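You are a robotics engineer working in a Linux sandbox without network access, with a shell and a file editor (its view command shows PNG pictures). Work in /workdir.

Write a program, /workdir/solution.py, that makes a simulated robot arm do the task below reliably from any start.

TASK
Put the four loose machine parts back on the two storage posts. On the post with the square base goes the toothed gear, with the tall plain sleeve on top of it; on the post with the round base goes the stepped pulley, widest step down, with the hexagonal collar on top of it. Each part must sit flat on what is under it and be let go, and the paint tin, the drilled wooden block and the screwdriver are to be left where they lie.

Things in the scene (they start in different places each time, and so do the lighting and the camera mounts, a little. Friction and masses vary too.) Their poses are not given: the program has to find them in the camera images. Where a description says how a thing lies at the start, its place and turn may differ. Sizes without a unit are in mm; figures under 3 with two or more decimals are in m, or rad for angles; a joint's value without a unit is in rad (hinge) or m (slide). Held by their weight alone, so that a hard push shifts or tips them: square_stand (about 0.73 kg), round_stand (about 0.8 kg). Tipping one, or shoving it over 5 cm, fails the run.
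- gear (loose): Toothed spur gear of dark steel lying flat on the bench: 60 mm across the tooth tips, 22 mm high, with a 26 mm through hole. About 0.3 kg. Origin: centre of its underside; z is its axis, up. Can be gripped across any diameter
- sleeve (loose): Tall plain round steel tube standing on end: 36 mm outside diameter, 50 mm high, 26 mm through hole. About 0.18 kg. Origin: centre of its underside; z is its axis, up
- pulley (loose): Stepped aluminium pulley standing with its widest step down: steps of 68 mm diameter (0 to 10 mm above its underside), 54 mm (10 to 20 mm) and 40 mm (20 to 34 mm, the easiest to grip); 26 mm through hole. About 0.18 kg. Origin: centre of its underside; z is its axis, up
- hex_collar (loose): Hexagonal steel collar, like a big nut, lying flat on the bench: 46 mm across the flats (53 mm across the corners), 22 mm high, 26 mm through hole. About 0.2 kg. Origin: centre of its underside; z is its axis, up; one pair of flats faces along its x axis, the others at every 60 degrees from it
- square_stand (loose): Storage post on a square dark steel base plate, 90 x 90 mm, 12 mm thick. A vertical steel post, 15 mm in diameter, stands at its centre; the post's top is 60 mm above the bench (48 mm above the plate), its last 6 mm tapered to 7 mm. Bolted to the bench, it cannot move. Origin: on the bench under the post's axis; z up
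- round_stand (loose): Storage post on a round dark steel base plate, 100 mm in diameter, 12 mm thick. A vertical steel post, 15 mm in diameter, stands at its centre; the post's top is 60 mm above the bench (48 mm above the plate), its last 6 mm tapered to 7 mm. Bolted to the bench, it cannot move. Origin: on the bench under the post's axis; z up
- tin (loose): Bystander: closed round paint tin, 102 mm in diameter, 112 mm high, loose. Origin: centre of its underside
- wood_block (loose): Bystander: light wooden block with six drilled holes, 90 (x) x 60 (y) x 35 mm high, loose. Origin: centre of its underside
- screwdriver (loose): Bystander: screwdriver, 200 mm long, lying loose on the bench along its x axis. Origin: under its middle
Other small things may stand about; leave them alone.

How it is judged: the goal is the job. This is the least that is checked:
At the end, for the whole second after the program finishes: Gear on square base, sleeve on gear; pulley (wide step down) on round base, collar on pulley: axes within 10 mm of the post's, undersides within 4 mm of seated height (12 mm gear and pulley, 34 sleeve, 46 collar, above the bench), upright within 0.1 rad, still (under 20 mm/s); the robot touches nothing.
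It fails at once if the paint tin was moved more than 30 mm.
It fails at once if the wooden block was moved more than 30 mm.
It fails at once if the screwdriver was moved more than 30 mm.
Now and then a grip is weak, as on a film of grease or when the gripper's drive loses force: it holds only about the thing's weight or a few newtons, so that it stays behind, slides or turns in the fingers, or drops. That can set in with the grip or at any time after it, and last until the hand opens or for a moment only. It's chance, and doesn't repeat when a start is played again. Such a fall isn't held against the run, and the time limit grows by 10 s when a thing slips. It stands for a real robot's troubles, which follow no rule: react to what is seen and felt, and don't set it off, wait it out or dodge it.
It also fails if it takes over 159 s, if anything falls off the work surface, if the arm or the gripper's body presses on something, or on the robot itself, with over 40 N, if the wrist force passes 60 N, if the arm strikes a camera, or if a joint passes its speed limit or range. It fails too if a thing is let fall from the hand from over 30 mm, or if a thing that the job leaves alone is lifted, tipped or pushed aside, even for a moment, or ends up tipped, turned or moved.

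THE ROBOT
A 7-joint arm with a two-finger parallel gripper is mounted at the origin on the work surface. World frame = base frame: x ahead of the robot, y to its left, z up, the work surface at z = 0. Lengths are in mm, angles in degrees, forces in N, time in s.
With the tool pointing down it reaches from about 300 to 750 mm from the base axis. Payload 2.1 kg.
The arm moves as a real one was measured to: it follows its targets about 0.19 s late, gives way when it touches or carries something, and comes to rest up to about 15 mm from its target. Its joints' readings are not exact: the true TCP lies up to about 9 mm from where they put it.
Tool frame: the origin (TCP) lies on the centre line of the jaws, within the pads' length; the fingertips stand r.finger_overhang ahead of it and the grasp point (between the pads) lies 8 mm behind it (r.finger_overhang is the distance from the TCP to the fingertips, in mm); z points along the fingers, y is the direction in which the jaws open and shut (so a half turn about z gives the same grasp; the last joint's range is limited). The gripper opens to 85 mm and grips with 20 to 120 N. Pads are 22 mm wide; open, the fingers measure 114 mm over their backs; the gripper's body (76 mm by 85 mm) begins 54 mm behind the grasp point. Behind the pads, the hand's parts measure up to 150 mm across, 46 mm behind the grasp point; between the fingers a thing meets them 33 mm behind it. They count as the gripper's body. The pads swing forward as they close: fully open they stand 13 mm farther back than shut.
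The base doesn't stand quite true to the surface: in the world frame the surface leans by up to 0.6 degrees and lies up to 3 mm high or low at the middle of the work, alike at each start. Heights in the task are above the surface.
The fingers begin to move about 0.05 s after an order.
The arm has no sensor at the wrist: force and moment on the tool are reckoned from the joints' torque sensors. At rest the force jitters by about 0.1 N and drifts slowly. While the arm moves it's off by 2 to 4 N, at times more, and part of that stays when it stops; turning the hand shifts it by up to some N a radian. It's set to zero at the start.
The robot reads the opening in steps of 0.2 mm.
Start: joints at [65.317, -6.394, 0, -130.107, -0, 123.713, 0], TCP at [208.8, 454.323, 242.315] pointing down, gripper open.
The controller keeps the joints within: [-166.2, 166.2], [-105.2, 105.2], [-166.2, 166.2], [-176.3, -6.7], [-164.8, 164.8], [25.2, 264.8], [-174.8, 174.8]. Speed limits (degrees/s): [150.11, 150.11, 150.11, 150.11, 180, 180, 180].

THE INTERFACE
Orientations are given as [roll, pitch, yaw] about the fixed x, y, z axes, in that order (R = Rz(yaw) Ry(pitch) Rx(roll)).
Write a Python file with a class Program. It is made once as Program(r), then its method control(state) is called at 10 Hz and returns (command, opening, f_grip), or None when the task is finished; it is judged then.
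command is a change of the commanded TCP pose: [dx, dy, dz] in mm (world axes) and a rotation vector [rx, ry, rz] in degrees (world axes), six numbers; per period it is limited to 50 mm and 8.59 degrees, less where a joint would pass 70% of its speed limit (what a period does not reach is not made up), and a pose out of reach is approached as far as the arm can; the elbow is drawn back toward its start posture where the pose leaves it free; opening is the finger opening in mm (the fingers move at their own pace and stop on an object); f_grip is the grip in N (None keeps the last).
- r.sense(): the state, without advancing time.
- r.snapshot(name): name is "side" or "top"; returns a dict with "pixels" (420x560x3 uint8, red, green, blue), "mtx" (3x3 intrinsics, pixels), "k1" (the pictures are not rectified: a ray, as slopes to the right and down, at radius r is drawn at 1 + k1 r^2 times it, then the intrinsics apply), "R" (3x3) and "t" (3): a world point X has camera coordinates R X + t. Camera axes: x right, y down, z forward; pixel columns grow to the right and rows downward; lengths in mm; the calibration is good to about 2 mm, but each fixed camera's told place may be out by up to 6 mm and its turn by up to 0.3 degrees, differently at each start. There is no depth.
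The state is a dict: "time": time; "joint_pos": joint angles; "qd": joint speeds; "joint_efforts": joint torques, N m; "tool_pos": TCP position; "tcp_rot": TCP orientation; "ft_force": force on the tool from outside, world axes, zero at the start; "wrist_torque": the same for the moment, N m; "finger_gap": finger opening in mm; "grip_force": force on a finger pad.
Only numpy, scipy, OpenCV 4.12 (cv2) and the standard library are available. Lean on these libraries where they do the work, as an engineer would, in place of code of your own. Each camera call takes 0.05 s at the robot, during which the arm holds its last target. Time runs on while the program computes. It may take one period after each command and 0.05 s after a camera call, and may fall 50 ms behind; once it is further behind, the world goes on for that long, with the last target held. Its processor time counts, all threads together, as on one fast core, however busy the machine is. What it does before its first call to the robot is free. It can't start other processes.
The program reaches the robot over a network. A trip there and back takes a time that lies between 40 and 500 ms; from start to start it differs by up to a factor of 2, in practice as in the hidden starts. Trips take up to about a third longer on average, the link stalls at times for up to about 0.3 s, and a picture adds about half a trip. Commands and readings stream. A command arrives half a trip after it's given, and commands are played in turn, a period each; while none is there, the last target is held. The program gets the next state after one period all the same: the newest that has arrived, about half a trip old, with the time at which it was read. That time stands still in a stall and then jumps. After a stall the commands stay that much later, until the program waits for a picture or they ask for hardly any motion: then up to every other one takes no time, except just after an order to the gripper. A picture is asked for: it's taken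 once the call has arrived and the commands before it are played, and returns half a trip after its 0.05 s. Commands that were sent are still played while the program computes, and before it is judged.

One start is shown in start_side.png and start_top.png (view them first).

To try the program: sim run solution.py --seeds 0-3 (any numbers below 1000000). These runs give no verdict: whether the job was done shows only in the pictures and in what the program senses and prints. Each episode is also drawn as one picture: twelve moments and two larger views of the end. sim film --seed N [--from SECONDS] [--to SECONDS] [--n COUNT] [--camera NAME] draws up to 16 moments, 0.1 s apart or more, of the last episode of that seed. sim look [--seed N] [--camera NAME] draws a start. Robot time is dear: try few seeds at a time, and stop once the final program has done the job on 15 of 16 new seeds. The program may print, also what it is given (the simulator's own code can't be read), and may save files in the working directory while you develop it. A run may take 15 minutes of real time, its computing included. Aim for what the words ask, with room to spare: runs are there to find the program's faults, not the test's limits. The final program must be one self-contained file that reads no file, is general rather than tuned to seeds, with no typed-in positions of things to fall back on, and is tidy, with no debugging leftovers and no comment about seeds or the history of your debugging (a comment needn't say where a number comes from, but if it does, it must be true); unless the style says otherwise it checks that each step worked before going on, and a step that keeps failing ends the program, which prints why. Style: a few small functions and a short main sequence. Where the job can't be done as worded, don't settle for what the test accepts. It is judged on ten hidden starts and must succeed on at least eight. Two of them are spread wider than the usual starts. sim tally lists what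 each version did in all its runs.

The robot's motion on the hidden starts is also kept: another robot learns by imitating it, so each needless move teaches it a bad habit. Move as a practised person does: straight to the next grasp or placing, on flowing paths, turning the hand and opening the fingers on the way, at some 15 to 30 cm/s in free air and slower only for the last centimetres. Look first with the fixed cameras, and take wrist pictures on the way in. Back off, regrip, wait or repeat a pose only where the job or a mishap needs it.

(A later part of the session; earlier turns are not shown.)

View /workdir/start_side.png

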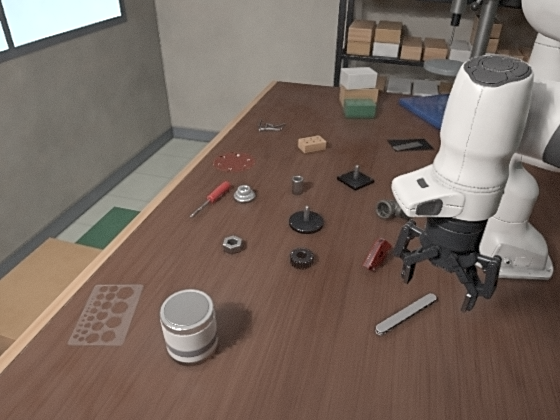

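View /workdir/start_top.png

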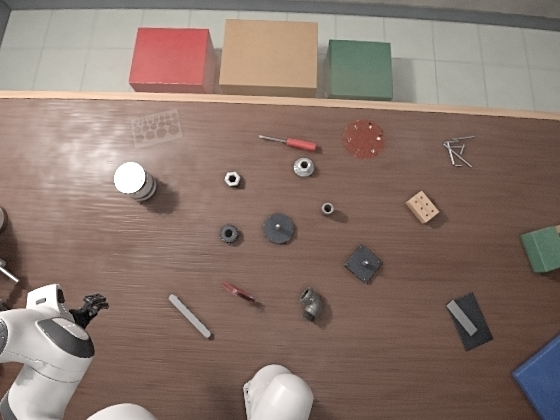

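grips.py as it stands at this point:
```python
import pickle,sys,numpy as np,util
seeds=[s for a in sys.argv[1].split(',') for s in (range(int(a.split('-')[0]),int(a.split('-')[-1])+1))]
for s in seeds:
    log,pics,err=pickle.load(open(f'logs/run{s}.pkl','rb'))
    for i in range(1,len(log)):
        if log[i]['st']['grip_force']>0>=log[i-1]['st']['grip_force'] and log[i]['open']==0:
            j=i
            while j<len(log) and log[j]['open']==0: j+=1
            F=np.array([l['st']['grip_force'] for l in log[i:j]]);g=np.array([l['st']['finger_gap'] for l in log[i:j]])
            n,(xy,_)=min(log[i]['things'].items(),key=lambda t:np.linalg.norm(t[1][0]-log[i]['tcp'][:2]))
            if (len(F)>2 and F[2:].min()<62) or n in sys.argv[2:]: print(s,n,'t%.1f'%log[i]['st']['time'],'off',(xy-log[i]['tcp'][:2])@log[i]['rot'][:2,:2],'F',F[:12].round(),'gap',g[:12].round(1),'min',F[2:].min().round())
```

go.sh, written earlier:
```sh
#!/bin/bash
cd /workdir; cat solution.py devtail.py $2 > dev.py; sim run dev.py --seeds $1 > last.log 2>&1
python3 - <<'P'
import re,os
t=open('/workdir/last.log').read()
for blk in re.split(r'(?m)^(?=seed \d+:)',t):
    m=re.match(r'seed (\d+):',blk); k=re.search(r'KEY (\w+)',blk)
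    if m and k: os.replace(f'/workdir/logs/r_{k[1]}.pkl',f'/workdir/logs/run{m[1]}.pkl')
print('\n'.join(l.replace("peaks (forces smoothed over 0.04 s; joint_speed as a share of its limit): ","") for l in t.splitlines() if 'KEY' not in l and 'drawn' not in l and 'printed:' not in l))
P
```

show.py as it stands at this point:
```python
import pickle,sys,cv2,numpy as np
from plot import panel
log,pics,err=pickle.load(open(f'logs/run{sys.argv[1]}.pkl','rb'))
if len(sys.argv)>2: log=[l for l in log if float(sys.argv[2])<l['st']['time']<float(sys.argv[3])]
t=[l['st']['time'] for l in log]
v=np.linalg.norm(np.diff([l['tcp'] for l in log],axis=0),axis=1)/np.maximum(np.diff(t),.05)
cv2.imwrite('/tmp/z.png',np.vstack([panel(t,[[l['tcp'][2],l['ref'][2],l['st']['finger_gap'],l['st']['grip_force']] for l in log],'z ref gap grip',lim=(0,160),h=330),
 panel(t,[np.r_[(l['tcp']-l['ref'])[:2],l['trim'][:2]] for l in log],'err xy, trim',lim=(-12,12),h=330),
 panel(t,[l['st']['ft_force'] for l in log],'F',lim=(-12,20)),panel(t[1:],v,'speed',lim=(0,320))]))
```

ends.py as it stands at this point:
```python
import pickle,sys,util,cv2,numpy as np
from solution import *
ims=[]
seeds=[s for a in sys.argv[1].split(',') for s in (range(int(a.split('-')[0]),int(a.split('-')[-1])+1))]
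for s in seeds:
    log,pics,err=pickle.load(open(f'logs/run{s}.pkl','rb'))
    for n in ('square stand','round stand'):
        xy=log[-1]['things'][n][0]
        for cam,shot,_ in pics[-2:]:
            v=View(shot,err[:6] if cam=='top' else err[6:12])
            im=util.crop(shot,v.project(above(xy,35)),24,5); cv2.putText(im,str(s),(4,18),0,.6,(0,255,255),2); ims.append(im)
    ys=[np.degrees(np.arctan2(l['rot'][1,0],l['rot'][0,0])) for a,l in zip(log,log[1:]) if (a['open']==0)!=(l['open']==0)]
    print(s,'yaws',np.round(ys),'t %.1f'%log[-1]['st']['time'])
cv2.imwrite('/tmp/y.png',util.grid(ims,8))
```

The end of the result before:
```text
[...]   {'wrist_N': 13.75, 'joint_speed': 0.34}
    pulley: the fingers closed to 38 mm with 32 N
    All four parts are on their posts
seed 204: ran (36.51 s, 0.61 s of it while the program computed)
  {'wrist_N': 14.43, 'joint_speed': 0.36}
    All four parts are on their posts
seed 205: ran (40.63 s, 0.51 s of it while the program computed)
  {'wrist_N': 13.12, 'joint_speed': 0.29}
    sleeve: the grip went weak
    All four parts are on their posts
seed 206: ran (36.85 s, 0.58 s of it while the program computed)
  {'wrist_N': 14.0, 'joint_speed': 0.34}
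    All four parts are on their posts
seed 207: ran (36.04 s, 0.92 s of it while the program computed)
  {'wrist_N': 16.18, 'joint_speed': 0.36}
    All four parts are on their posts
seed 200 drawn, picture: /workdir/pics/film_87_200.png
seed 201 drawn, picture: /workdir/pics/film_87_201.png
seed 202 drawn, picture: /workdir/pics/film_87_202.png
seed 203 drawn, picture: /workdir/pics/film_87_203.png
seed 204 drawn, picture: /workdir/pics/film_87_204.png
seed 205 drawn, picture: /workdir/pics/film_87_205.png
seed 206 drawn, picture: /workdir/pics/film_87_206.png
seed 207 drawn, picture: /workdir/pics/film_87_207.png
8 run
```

```bash
cd /workdir; md5sum solution.py; cat > tile.py <<'E'
import sys,glob,cv2,numpy as np
ims=[]
for s in range(int(sys.argv[1]),int(sys.argv[2])+1):
    f=sorted(glob.glob(f'pics/film_*_{s}.png'),key=lambda f:int(f.split('_')[1]))[0]
    im=cv2.imread(f)[675:,600:][110:410,170:430]
    im=cv2.resize((255*(im/255.)**.75).astype(np.uint8),None,fx=1.9,fy=1.9,interpolation=cv2.INTER_CUBIC)
    cv2.putText(im,str(s),(6,24),0,.8,(0,255,255),2); ims.append(im)
cv2.imwrite('/tmp/z.png',np.vstack([np.hstack(ims[i:i+4]) for i in range(0,len(ims),4)]))
E
python3 tile.py 200 207; ./go.sh 200,201; python3 grips.py 200,201 sleeve | cut -c1-210
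```

View /tmp/z.png

```text
ed0e605e7bfc77997faba594ce4426f4  solution.py
seed 200: ran (40.21 s, 0.48 s of it while the program computed)
  {'wrist_N': 13.96, 'joint_speed': 0.33}
    All four parts are on their posts
    end at 34.9
seed 201: ran (37.23 s, 0.53 s of it while the program computed)
  {'wrist_N': 14.87, 'joint_speed': 0.35}
    All four parts are on their posts
    end at 33.0
2 run
200 pulley t12.8 off [-2.    0.03] F [69. 70. 61. 23. 22. 22. 21. 21. 21. 21. 21. 21.] gap [37.3 37.3 37.1 38.3 38.3 38.3 38.3 38.3 38.3 38.3 38.3 38.3] min 21.0
200 sleeve t30.4 off [-1.72 -2.24] F [70. 71. 70. 70. 70. 70. 70. 70. 70. 70. 70. 70.] gap [33.7 33.7 33.7 33.7 33.7 33.7 33.7 33.7 33.7 33.7 33.7 33.7] min 70.0
201 sleeve t21.3 off [-0.54 -1.19] F [13. 71. 70. 70. 70. 70. 70. 70. 70. 70. 70. 70.] gap [36.4 34.8 34.8 34.8 34.8 34.8 34.8 34.8 34.8 34.8 34.8 34.8] min 70.0
201 collar t28.4 off [1.15 2.58] F [30. 74. 75. 75. 75. 60. 59. 59. 59. 59. 59. 59.] gap [45.5 44.5 44.5 44.5 44.5 44.7 44.7 44.7 44.7 44.7 44.7 44.7] min 59.0
```

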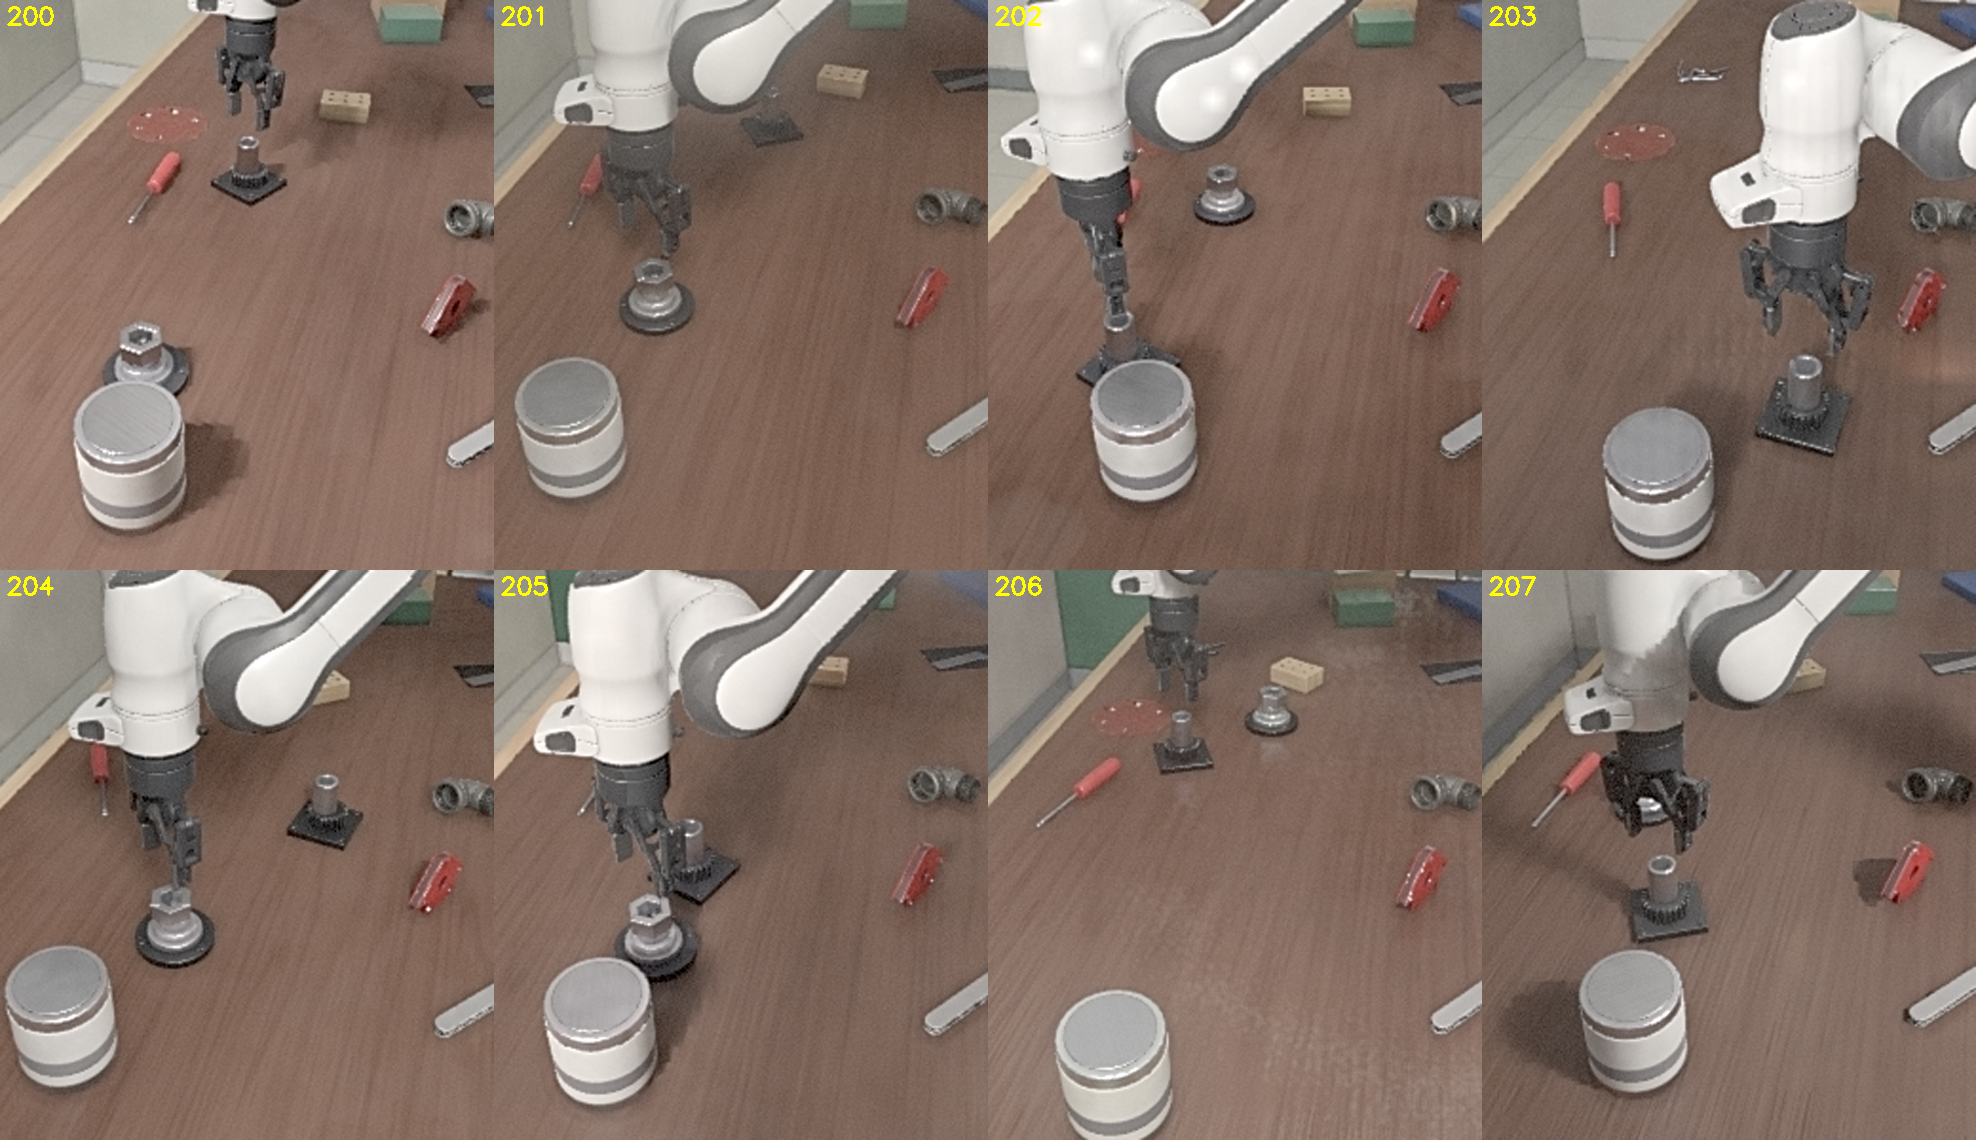

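```bash
cd /workdir; sim run solution.py --seeds 208-215 | sed 's/peaks (forces.*limit): //' | grep -v 'printed:\|drawn'; python3 tile.py 208 215; python3 - <<'E'
import glob,cv2,numpy as np
ims=[]
for s in (201,203,207,*range(208,216),202):
    f=sorted(glob.glob(f'pics/film_*_{s}.png'),key=lambda f:int(f.split('_')[1]))[0]
    im=cv2.resize(cv2.imread(f)[675:,:600][130:330,120:470],None,fx=1.85,fy=1.85,interpolation=cv2.INTER_CUBIC)
    cv2.putText(im,str(s),(6,24),0,.8,(0,255,255),2); ims.append(im)
cv2.imwrite('/tmp/y.png',np.vstack([np.hstack(ims[i:i+3]) for i in range(0,12,3)]))
E
md5sum solution.py; sim tally solution.py
```

View /tmp/z.png

View /tmp/y.png

```text
seed 208: ran (36.1 s, 0.53 s of it while the program computed)
  {'wrist_N': 13.18, 'joint_speed': 0.28}
    All four parts are on their posts
seed 209: ran (36.28 s, 0.45 s of it while the program computed)
  {'wrist_N': 11.32, 'joint_speed': 0.37}
    All four parts are on their posts
seed 210: ran (38.8 s, 0.44 s of it while the program computed)
  {'wrist_N': 14.11, 'joint_speed': 0.35}
    All four parts are on their posts
seed 211: ran (37.32 s, 0.38 s of it while the program computed)
  {'wrist_N': 14.15, 'joint_speed': 0.39}
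    All four parts are on their posts
seed 212: ran (38.97 s, 0.47 s of it while the program computed)
  {'wrist_N': 14.49, 'joint_speed': 0.36}
    All four parts are on their posts
seed 213: ran (36.35 s, 0.45 s of it while the program computed)
  {'wrist_N': 13.44, 'joint_speed': 0.36}
    All four parts are on their posts
seed 214: ran (41.4 s, 0.55 s of it while the program computed)
  {'wrist_N': 12.9, 'joint_speed': 0.3}
    collar: it met its seat 10 mm early
    All four parts are on their posts
seed 215: ran (35.64 s, 0.47 s of it while the program computed)
  {'wrist_N': 12.49, 'joint_speed': 0.27}
    All four parts are on their posts
8 run
ed0e605e7bfc77997faba594ce4426f4  solution.py
versions 1-3: 26 runs
version 4, probe3.py: 6 runs, on seeds 1-4,6,9; peak wrist force 15 N, highest fall 0 mm, largest shift of a thing to be left alone 0 mm
version 5, dev.py: 4 runs, on seeds 0-3; peak wrist force 17 N, highest fall 0 mm, largest shift of a thing to be left alone 0 mm
version 6, dev.py: 4 runs, on seeds 0-3; peak wrist force 16 N, highest fall 0 mm, largest shift of a thing to be left alone 0 mm
version 7, dev.py: 12 runs, on seeds 4-15; peak wrist force 20 N, highest fall 0 mm, largest shift of a thing to be left alone 0 mm
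version 8, dev.py: 4 runs, on seeds 16-19; peak wrist force 18 N, highest fall 0 mm, largest shift of a thing to be left alone 1 mm
version 9, dev.py: 2 runs, on seeds 100-101; peak wrist force 15 N, highest fall 62 mm, largest shift of a thing to be left alone 0 mm
version 10, dev.py: 5 runs, on seeds 100,102-105; peak wrist force 16 N, highest fall 57 mm, largest shift of a thing to be left alone 6 mm
version 11, dev.py: 8 runs, on seeds 100,105-110; peak wrist force 18 N, highest fall 68 mm, largest shift of a thing to be left alone 0 mm
version 12, dev.py: 5 runs, on seeds 16,20-23; peak wrist force 14 N, highest fall 0 mm, largest shift of a thing to be left alone 1 mm
version 13, dev.py: 3 runs, on seeds 111-113; peak wrist force 32 N, highest fall 22 mm, largest shift of a thing to be left alone 0 mm
version 14, solution.py as it stands: 16 runs, on seeds 200-215; peak wrist force 17 N, highest fall 0 mm, largest shift of a thing to be left alone 0 mm
version 15, dev.py: 2 runs, on seeds 200-201; peak wrist force 15 N, highest fall 0 mm, largest shift of a thing to be left alone 0 mm
```

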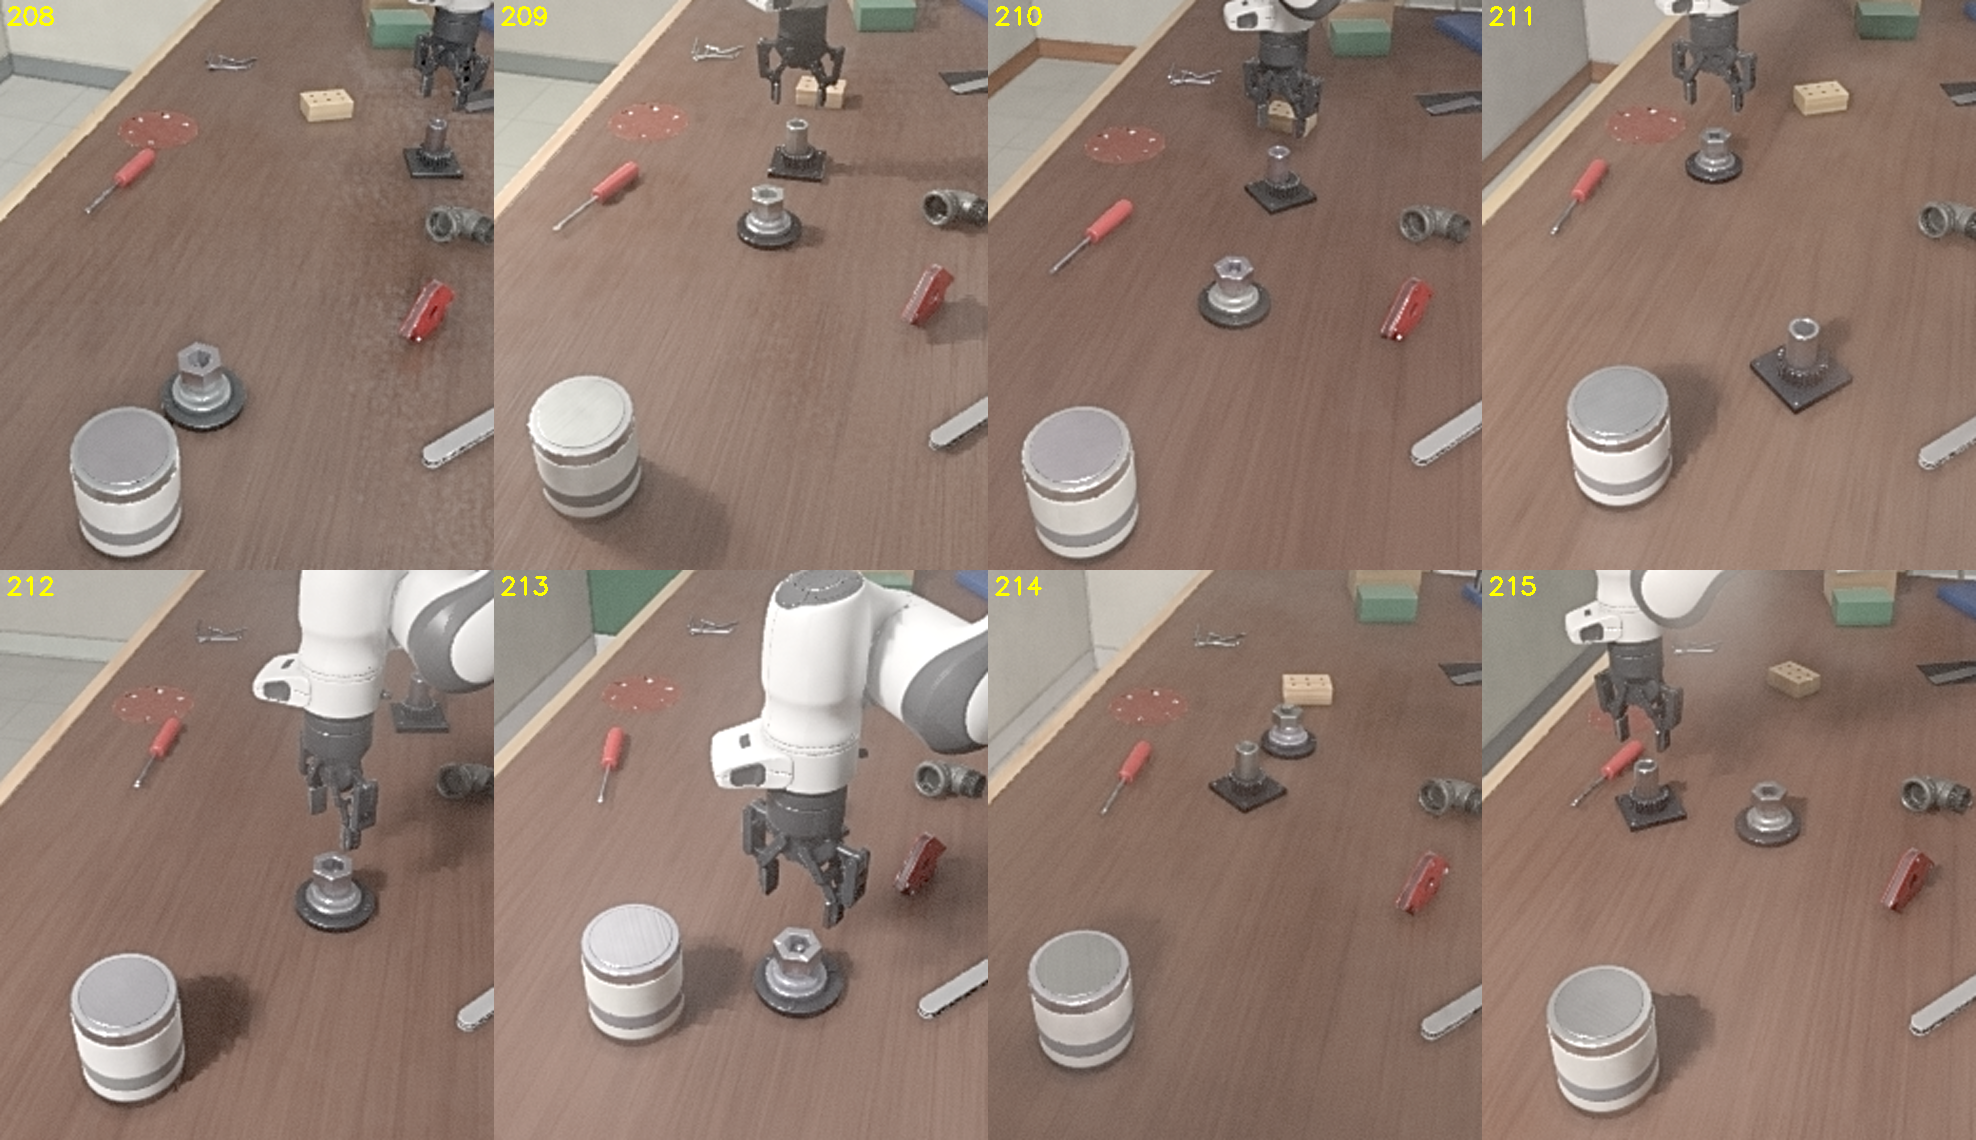

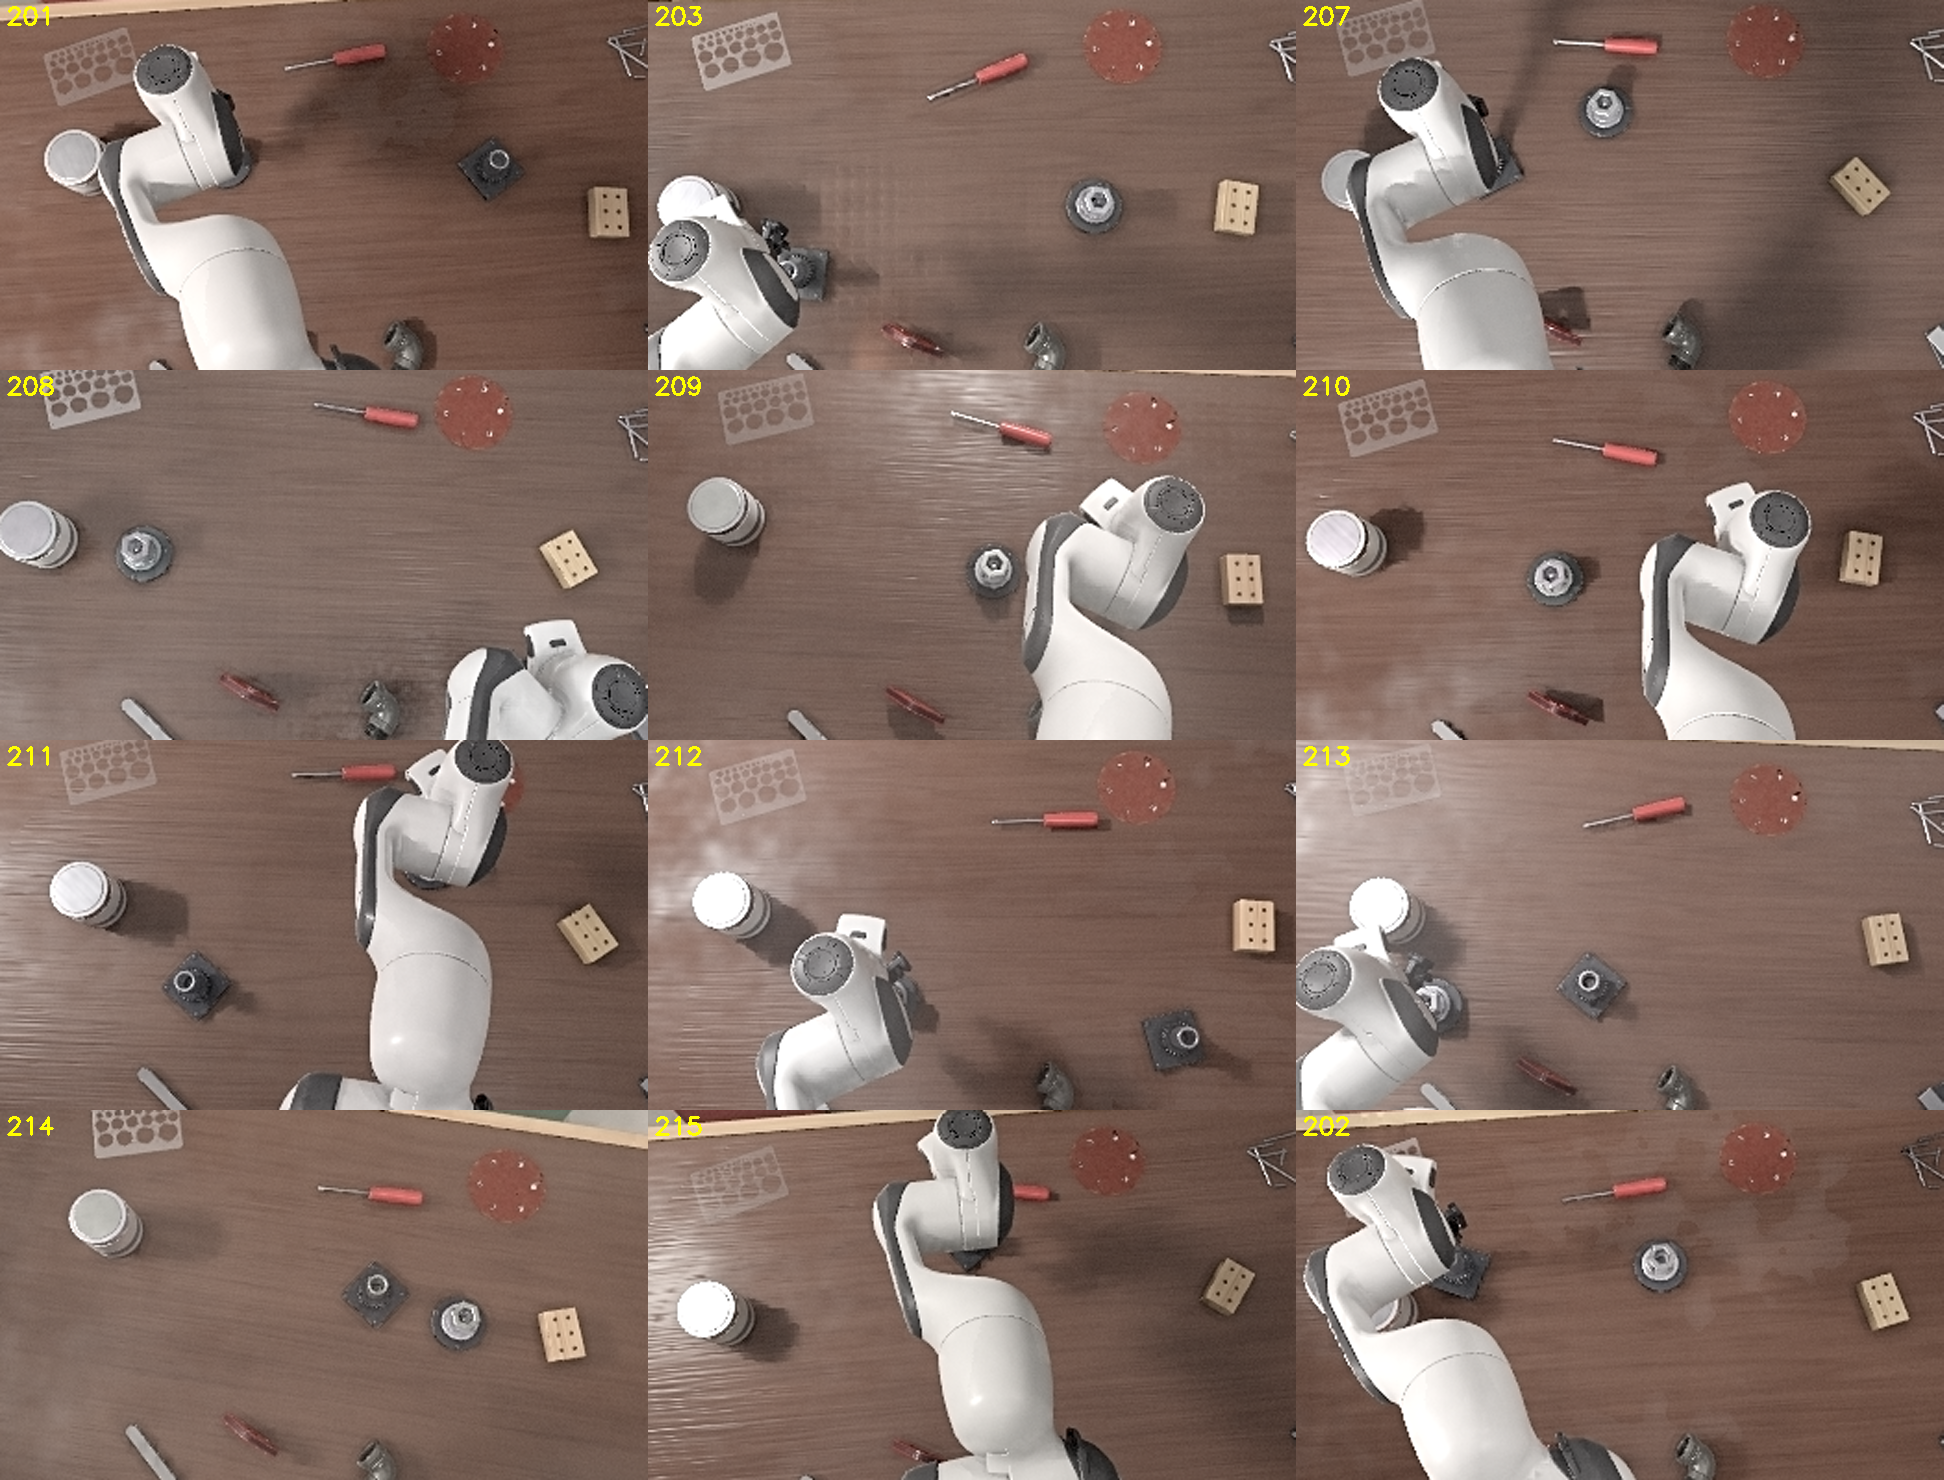

